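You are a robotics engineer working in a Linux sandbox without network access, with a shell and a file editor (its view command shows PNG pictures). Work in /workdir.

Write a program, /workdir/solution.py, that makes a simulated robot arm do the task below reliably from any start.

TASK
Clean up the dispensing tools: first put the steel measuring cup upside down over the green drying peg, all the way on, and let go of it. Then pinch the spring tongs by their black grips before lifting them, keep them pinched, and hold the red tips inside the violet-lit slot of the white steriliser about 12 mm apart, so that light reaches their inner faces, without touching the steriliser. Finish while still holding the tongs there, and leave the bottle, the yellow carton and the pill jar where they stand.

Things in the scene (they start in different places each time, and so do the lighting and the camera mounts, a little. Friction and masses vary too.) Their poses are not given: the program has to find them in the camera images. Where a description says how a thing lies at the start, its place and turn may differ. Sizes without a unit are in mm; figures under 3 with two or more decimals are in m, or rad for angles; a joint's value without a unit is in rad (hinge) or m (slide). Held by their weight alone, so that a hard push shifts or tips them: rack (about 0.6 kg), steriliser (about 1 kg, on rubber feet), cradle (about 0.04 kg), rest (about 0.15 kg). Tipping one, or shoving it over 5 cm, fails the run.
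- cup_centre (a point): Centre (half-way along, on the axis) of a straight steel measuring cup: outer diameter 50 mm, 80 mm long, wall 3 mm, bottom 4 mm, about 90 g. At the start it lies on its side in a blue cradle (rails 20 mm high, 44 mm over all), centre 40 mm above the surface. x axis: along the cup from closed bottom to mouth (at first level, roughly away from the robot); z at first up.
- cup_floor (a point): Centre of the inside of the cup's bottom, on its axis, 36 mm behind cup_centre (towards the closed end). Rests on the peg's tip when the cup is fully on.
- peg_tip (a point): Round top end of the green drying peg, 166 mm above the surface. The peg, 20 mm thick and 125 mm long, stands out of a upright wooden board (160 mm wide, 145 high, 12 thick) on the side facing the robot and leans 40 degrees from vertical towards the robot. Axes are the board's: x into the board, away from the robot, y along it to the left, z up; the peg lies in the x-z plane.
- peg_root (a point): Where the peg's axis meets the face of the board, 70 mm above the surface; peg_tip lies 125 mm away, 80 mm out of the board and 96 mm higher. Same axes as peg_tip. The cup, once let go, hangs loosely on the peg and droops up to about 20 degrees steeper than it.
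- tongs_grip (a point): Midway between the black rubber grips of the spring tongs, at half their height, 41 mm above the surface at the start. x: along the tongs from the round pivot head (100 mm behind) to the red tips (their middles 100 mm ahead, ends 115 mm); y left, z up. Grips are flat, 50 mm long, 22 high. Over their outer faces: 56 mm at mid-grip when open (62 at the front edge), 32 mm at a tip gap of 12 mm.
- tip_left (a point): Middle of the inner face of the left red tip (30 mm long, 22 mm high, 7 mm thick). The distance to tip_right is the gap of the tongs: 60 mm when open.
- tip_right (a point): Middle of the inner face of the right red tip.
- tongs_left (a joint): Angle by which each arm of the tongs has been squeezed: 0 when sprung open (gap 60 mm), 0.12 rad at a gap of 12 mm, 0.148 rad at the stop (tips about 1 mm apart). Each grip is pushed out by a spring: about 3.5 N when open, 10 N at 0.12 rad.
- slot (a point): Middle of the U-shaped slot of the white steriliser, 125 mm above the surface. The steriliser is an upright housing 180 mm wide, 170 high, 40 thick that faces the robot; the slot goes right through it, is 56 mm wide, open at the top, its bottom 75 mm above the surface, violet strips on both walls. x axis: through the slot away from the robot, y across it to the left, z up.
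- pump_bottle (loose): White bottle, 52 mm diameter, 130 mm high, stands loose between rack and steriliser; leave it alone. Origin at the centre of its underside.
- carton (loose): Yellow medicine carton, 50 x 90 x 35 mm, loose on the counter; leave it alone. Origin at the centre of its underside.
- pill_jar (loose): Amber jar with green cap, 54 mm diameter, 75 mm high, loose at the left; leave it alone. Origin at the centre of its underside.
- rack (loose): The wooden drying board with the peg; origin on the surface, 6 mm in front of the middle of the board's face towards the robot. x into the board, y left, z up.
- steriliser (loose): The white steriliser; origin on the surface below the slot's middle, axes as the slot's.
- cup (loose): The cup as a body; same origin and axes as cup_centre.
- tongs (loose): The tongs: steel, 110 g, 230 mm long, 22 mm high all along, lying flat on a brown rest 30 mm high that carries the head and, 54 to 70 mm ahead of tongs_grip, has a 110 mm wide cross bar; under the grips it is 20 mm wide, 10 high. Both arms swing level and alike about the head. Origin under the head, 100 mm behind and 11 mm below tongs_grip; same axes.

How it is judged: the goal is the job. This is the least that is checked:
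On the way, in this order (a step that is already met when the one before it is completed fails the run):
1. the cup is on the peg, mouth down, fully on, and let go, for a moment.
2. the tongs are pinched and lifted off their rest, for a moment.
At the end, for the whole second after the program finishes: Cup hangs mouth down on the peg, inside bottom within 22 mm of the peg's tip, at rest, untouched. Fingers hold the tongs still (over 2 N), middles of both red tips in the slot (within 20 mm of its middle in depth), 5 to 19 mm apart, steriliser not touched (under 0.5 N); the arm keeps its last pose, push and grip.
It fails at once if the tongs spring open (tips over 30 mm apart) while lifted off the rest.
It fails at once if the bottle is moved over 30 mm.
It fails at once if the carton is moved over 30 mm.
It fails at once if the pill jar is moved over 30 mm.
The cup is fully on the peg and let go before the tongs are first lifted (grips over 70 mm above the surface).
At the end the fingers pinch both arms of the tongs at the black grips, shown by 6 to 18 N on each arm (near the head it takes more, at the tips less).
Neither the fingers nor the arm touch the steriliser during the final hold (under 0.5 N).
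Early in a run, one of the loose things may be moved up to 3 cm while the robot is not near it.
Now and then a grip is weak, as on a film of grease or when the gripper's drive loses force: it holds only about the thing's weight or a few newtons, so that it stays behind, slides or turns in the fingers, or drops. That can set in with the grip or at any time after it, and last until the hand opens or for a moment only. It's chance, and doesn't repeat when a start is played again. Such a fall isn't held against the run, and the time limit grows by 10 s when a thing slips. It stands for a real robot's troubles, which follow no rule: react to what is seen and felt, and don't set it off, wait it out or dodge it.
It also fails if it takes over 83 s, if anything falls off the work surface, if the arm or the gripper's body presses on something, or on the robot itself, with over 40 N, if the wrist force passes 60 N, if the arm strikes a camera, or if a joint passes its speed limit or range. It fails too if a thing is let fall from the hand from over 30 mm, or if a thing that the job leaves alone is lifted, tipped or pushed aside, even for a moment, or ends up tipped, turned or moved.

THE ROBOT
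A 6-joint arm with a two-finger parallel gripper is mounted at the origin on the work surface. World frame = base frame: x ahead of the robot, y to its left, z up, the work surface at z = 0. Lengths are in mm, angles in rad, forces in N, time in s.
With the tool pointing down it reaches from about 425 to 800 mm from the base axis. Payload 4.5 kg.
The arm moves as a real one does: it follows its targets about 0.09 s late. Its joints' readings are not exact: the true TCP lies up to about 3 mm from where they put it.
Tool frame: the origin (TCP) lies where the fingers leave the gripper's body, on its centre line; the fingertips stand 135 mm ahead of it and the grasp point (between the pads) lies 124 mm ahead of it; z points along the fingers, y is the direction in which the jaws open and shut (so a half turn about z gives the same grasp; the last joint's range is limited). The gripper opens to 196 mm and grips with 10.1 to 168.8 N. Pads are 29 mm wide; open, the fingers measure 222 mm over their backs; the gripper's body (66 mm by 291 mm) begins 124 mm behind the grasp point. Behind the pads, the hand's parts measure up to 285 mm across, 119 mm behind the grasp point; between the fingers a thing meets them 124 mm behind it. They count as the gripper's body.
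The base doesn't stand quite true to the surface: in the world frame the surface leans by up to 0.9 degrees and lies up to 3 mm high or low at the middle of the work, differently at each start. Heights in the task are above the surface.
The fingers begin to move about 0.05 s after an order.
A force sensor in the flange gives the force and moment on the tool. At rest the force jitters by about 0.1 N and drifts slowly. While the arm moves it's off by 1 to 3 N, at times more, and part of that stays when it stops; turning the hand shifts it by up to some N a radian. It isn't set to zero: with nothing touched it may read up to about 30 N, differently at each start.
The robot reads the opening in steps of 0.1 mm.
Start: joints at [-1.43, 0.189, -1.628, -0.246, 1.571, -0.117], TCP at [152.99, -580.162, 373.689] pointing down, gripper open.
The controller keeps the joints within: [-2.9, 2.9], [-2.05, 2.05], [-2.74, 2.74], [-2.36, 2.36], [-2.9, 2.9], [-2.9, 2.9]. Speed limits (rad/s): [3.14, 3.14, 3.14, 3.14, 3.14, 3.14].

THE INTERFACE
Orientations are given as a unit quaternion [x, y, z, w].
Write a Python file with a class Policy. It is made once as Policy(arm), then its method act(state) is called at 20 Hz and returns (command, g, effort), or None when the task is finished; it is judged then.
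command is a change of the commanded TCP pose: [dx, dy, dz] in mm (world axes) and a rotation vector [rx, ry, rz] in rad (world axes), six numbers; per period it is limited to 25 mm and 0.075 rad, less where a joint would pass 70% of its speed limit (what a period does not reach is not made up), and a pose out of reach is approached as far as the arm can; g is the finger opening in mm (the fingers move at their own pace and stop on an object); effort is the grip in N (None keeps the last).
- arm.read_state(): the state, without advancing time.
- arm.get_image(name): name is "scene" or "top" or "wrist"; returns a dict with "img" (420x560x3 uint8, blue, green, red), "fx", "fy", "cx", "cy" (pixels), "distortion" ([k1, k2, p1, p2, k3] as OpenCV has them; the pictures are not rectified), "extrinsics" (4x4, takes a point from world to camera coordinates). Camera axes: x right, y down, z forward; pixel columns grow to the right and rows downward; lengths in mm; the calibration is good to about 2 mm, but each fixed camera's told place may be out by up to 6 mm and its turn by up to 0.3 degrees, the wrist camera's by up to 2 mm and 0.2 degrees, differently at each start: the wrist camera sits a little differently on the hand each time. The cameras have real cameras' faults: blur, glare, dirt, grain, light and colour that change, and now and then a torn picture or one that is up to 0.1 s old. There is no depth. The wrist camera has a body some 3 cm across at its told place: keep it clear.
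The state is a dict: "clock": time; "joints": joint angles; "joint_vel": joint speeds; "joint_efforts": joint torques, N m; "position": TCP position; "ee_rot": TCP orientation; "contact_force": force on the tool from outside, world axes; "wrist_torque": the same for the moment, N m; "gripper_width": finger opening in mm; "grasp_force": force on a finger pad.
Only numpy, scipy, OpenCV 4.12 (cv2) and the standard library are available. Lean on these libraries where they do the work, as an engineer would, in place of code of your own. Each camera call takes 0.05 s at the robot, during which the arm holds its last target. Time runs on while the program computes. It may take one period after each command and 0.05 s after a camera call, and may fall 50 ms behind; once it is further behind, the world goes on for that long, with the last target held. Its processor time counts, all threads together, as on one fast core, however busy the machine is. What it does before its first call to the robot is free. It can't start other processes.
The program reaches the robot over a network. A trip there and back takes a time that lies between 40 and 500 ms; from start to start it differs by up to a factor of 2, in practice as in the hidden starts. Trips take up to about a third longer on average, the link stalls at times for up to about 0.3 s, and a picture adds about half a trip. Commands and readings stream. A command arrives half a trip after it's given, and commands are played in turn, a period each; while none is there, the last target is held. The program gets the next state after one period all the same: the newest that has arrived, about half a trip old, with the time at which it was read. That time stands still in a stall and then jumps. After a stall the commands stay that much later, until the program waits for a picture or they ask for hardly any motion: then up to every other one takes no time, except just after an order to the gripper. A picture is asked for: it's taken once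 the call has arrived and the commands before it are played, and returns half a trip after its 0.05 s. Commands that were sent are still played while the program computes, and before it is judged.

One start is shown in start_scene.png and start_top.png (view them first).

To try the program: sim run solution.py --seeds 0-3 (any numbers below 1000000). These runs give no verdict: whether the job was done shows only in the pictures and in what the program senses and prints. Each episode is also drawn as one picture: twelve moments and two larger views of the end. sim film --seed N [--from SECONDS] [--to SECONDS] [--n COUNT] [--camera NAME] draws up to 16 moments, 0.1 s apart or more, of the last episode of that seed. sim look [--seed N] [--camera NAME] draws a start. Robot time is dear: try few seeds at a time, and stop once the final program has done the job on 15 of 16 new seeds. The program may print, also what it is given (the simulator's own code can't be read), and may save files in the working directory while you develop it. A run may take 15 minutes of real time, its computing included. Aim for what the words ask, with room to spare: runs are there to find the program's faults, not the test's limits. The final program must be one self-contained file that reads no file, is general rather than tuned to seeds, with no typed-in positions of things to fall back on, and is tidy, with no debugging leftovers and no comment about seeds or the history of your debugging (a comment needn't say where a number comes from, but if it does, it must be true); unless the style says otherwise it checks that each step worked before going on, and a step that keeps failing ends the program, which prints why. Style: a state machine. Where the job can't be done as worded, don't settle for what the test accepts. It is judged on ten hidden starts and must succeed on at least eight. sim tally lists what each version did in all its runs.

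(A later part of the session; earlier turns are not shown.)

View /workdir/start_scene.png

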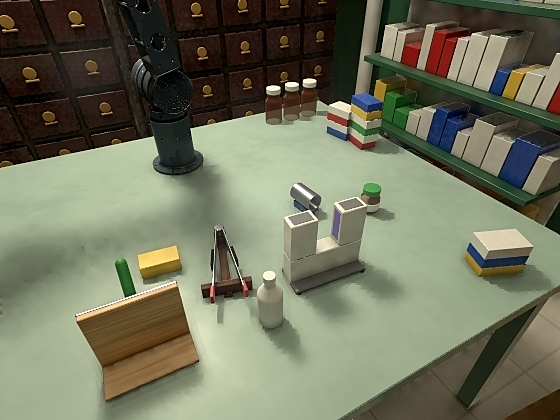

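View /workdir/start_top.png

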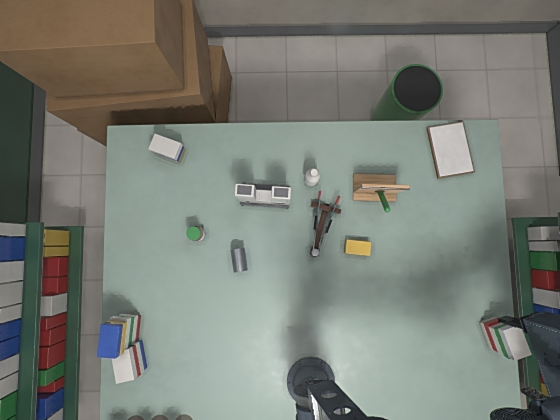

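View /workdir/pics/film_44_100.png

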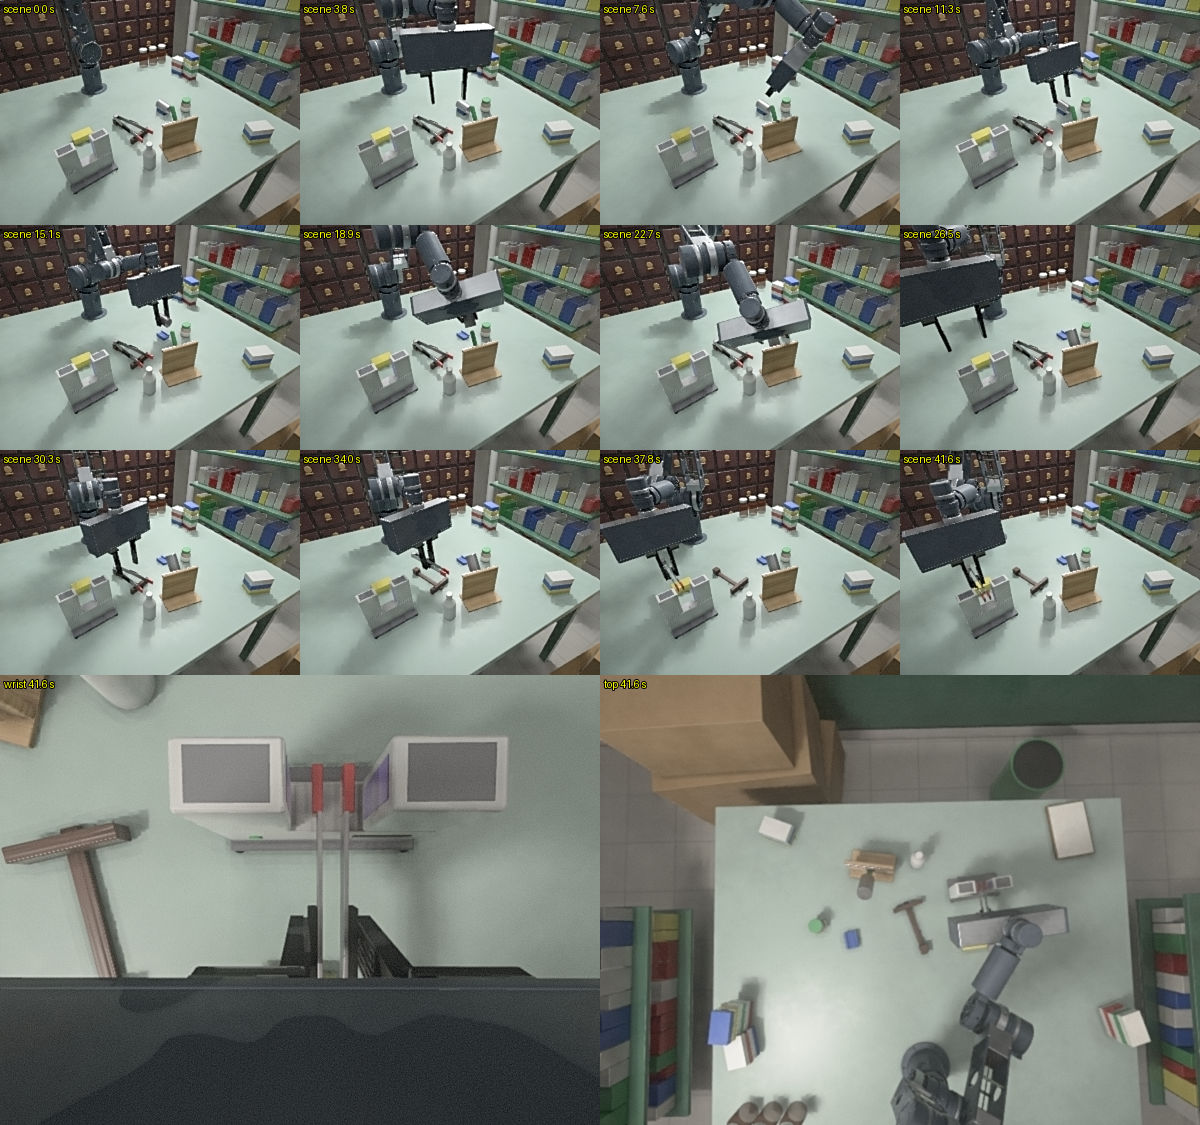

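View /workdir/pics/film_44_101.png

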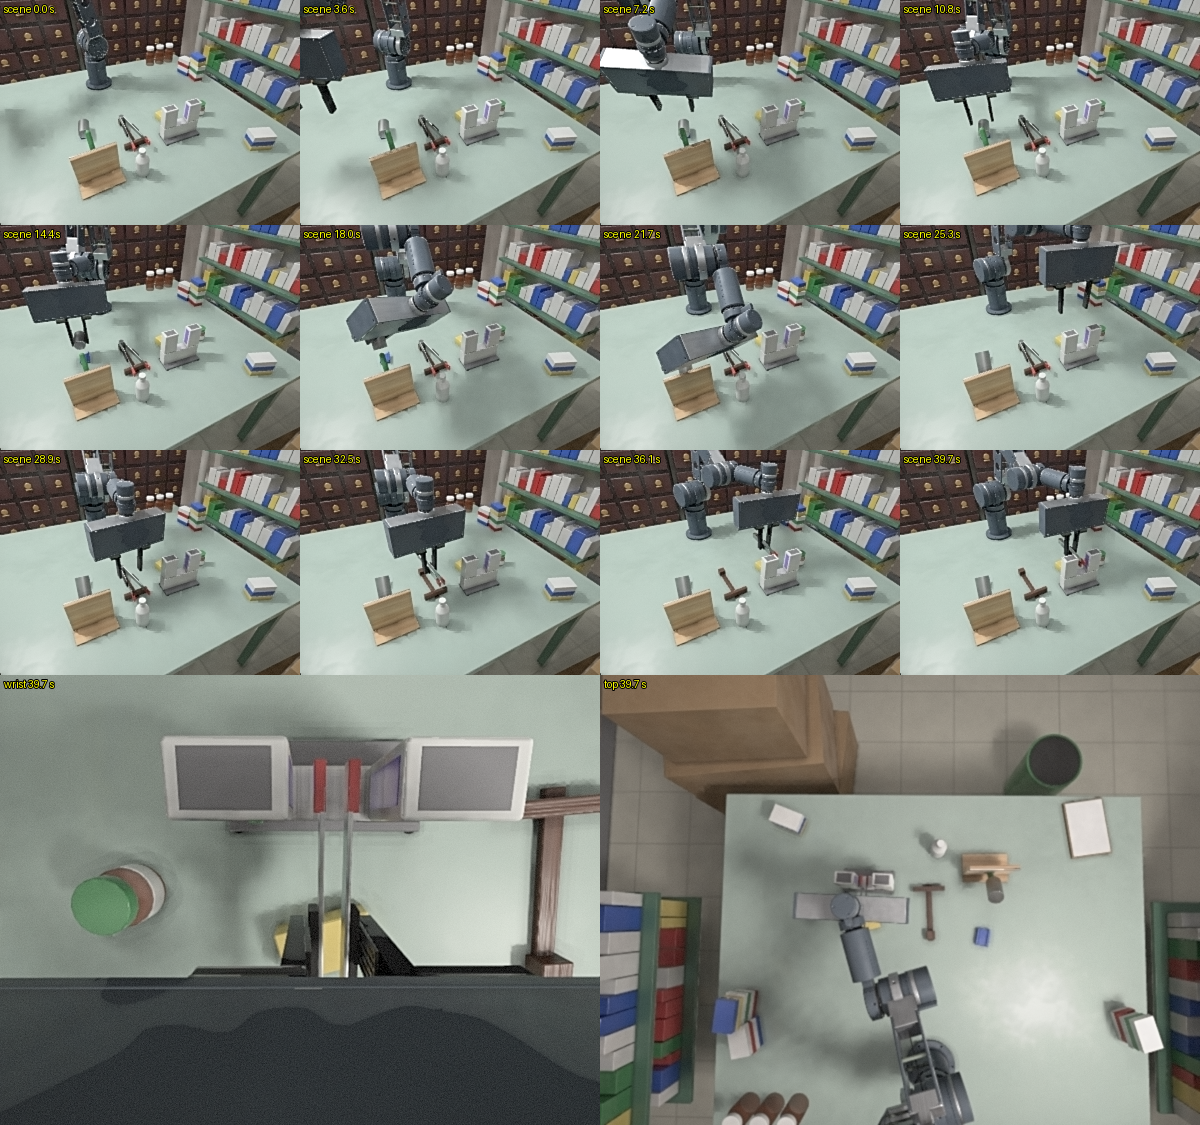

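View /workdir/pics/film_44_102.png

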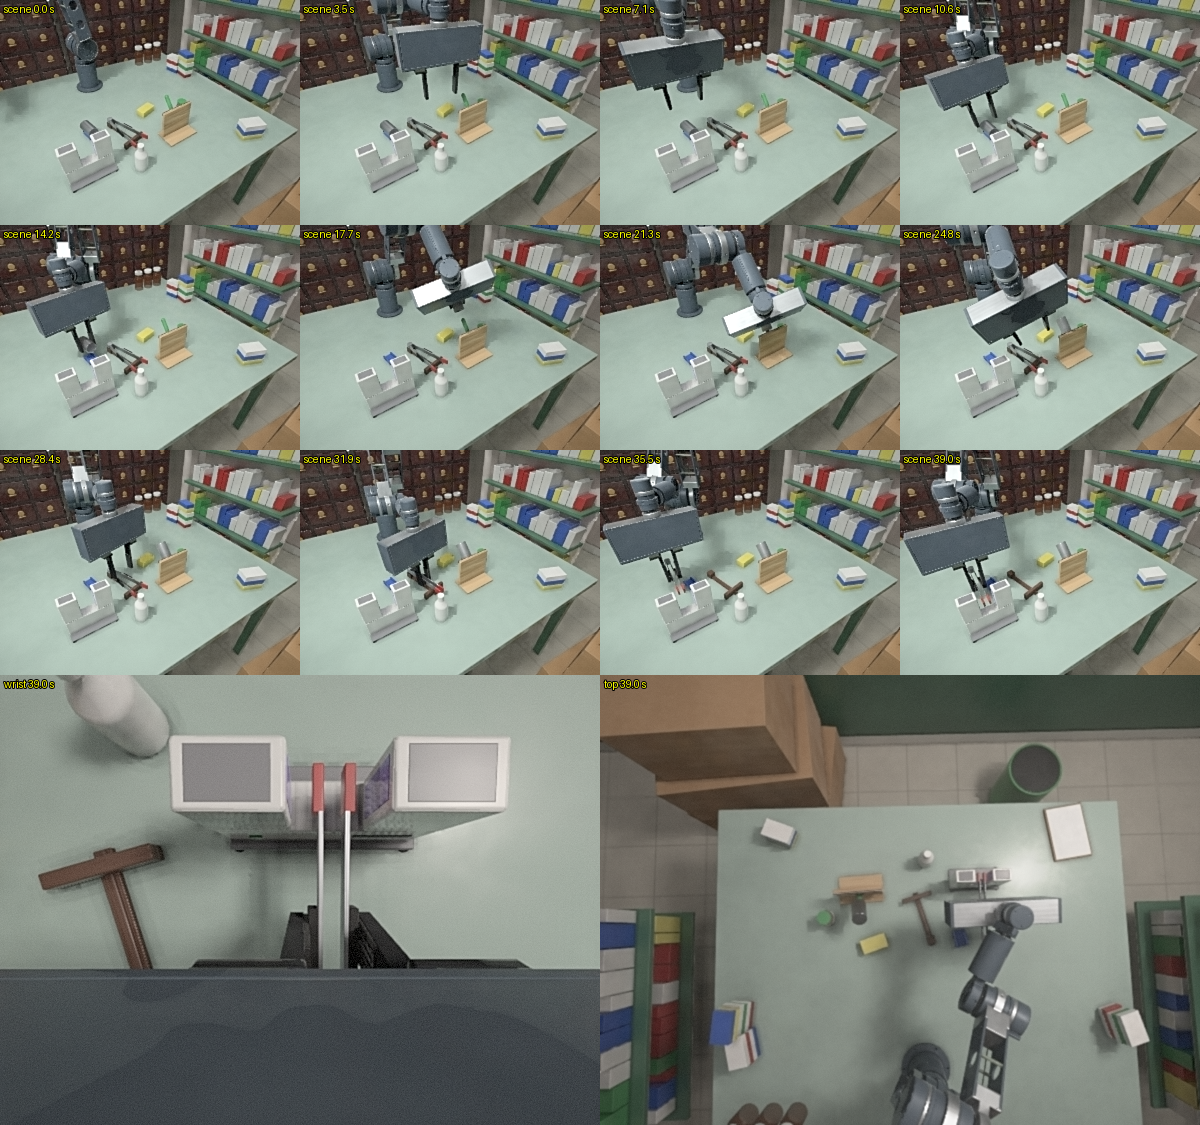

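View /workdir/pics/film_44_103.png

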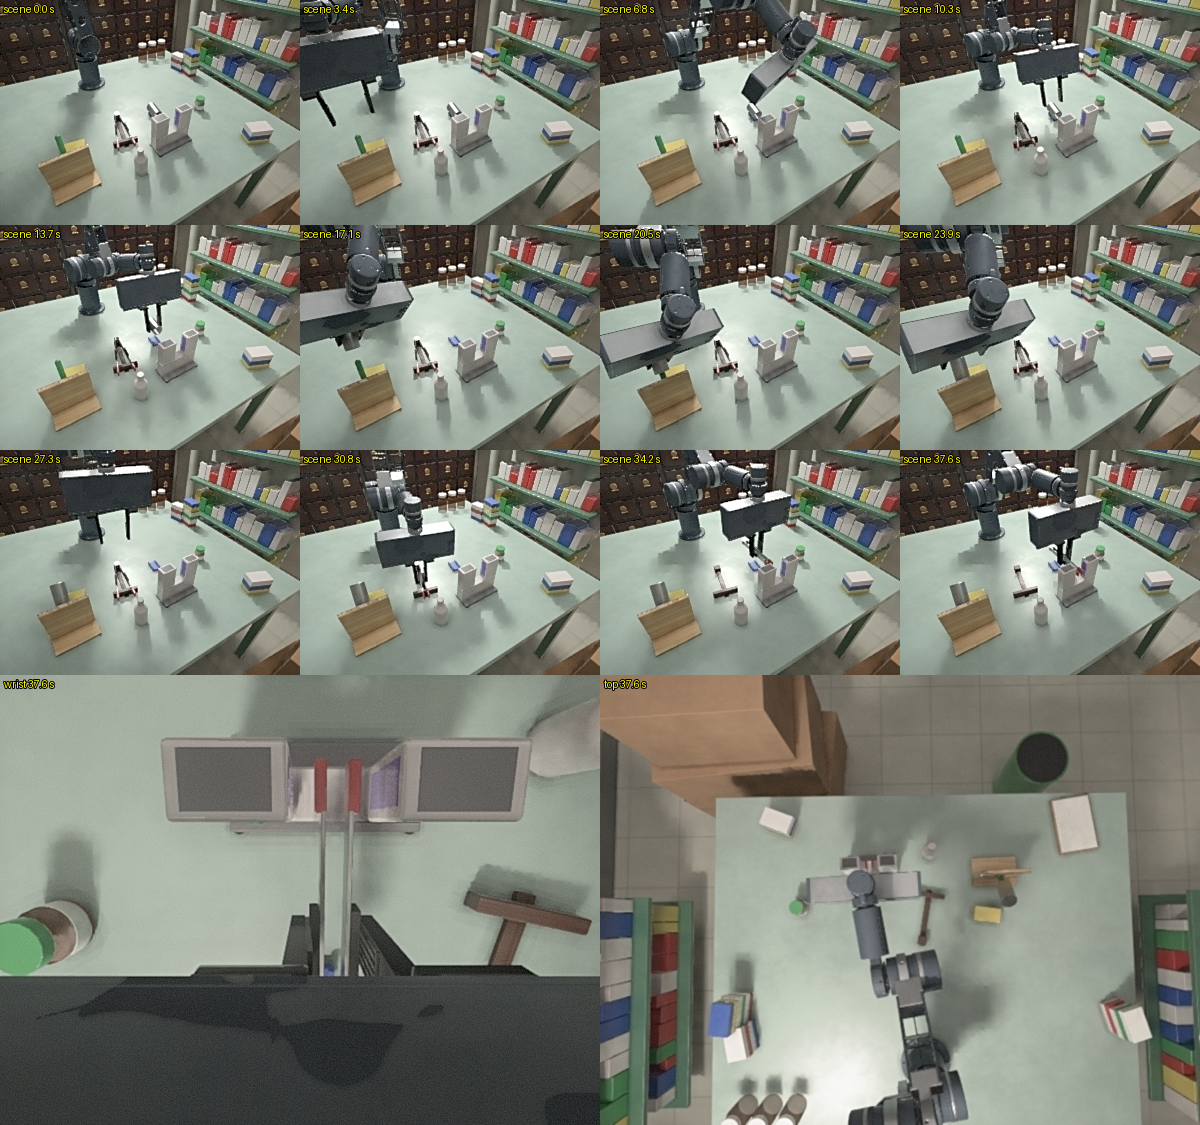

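```bash
cd /workdir && sim run solution.py --seeds 104-107
```

```text
seed 104: ran (33.94 s, 2.42 s of it while the program computed)
  peaks (forces smoothed over 0.04 s; joint_speed as a share of its limit): {'wrist_N': 4.59, 'joint_speed': 0.57}
  printed:
     19.1 s  the cup hangs on the peg, its floor 0 mm from the tip along the peg
     32.5 s  done: the tips are 1 mm from the slot's middle, the grips pinched to 32.2 mm with 9.4 N
seed 105: ran (43.09 s, 3.11 s of it while the program computed)
  peaks (forces smoothed over 0.04 s; joint_speed as a share of its limit): {'wrist_N': 7.9, 'joint_speed': 0.57}
  printed:
     25.4 s  the cup hangs on the peg, its floor 0 mm from the tip along the peg
     41.6 s  done: the tips are 1 mm from the slot's middle, the grips pinched to 32.2 mm with 9.6 N
seed 106: ran (36.03 s, 2.68 s of it while the program computed)
  peaks (forces smoothed over 0.04 s; joint_speed as a share of its limit): {'wrist_N': 6.14, 'joint_speed': 0.56}
  printed:
     21.2 s  the cup hangs on the peg, its floor 0 mm from the tip along the peg
     34.6 s  done: the tips are 2 mm from the slot's middle, the grips pinched to 32.2 mm with 9.6 N
seed 107: ran (39.25 s, 2.52 s of it while the program computed)
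  peaks (forces smoothed over 0.04 s; joint_speed as a share of its limit): {'wrist_N': 9.0, 'joint_speed': 0.57}
  printed:
     23.4 s  the cup hangs on the peg, its floor 0 mm from the tip along the peg
     37.8 s  done: the tips are 0 mm from the slot's middle, the grips pinched to 32.2 mm with 9.3 N
seed 104 drawn, picture: /workdir/pics/film_48_104.png
seed 105 drawn, picture: /workdir/pics/film_48_105.png
seed 106 drawn, picture: /workdir/pics/film_48_106.png
seed 107 drawn, picture: /workdir/pics/film_48_107.png
4 run
```

View /workdir/pics/film_48_104.png

View /workdir/pics/film_48_105.png

View /workdir/pics/film_48_106.png

View /workdir/pics/film_48_107.png

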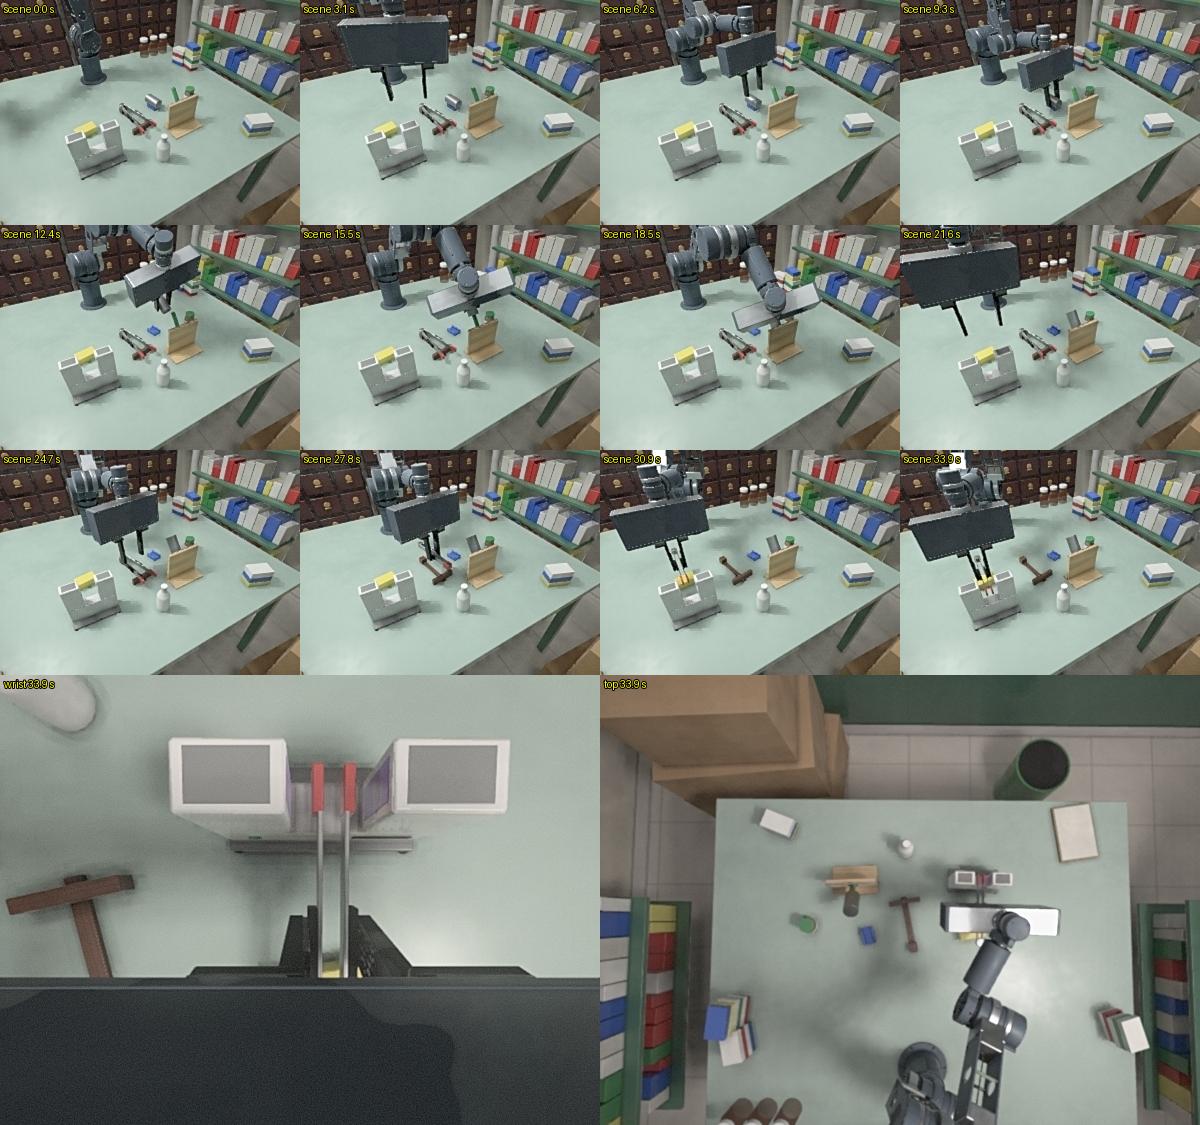

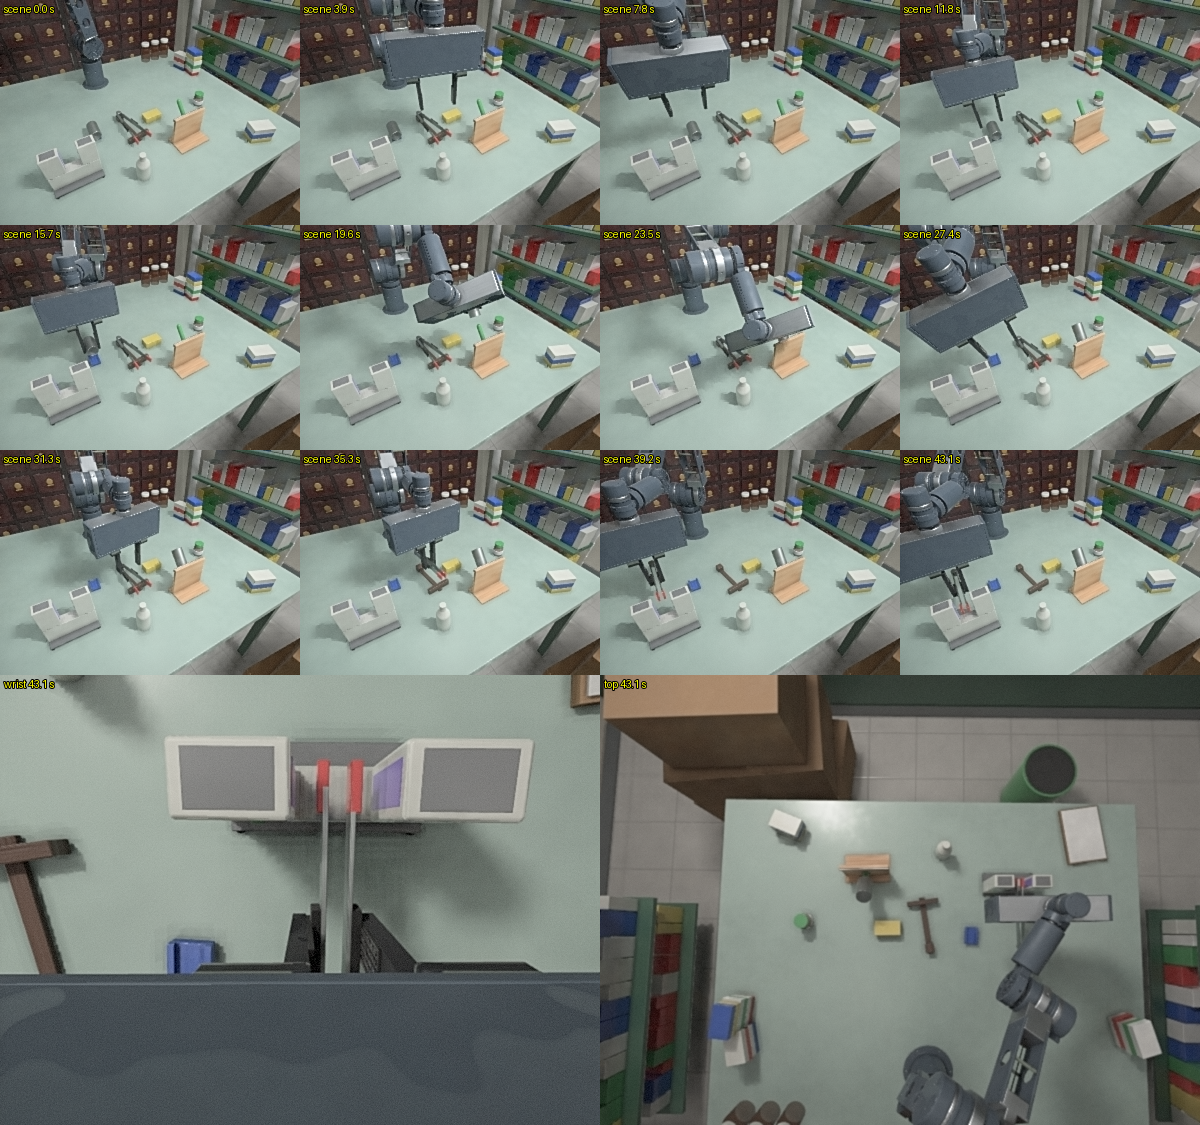

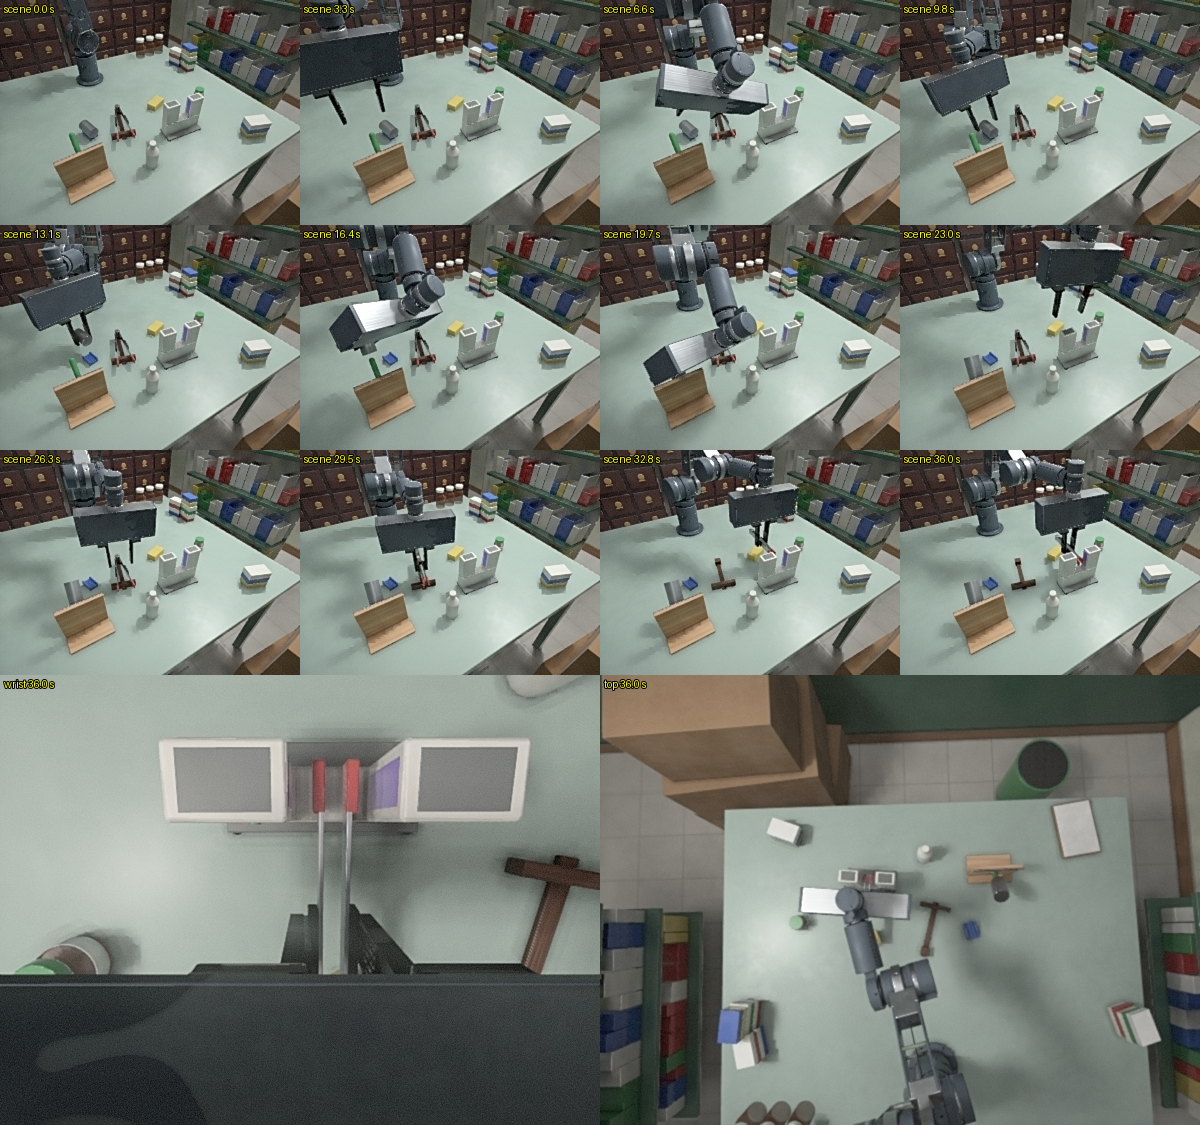

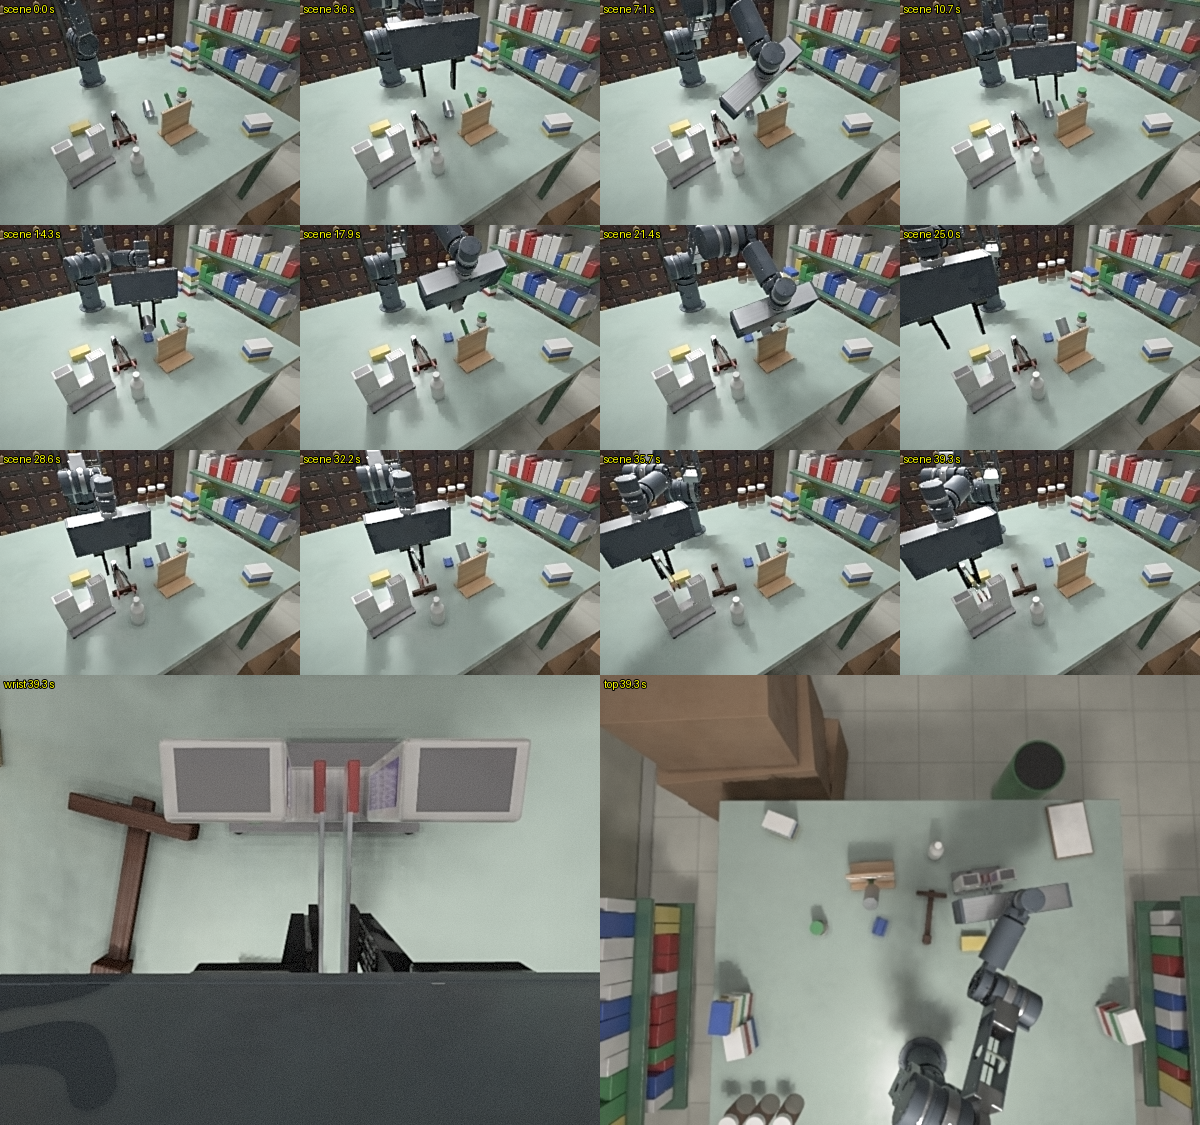

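```bash
cd /workdir && sim run solution.py --seeds 108-111
```

```text
seed 108: ran (40.15 s, 4.35 s of it while the program computed)
  peaks (forces smoothed over 0.04 s; joint_speed as a share of its limit): {'wrist_N': 7.11, 'joint_speed': 0.56}
  printed:
     22.4 s  the cup hangs on the peg, its floor 0 mm from the tip along the peg
     38.7 s  done: the tips are 1 mm from the slot's middle, the grips pinched to 32.2 mm with 10.2 N
seed 109: ran (36.56 s, 2.87 s of it while the program computed)
  peaks (forces smoothed over 0.04 s; joint_speed as a share of its limit): {'wrist_N': 4.73, 'joint_speed': 0.56}
  printed:
     21.9 s  the cup hangs on the peg, its floor 0 mm from the tip along the peg
     35.2 s  done: the tips are 2 mm from the slot's middle, the grips pinched to 32.2 mm with 9.4 N
seed 110: ran (38.96 s, 3.83 s of it while the program computed)
  peaks (forces smoothed over 0.04 s; joint_speed as a share of its limit): {'wrist_N': 6.2, 'joint_speed': 0.55}
  printed:
     16.6 s  the cup has slipped in the fingers; allowing for it
     16.6 s  align_cup: the peg is out of reach from this side
     24.1 s  the cup hangs on the peg, its floor 0 mm from the tip along the peg
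     37.5 s  done: the tips are 3 mm from the slot's middle, the grips pinched to 32.2 mm with 9.4 N
seed 111: ran (41.8 s, 3.02 s of it while the program computed)
  peaks (forces smoothed over 0.04 s; joint_speed as a share of its limit): {'wrist_N': 7.39, 'joint_speed': 0.55}
  printed:
     25.8 s  the cup hangs on the peg, its floor 0 mm from the tip along the peg
     40.4 s  done: the tips are 1 mm from the slot's middle, the grips pinched to 32.2 mm with 9.4 N
seed 108 drawn, picture: /workdir/pics/film_52_108.png
seed 109 drawn, picture: /workdir/pics/film_52_109.png
seed 110 drawn, picture: /workdir/pics/film_52_110.png
seed 111 drawn, picture: /workdir/pics/film_52_111.png
4 run
```

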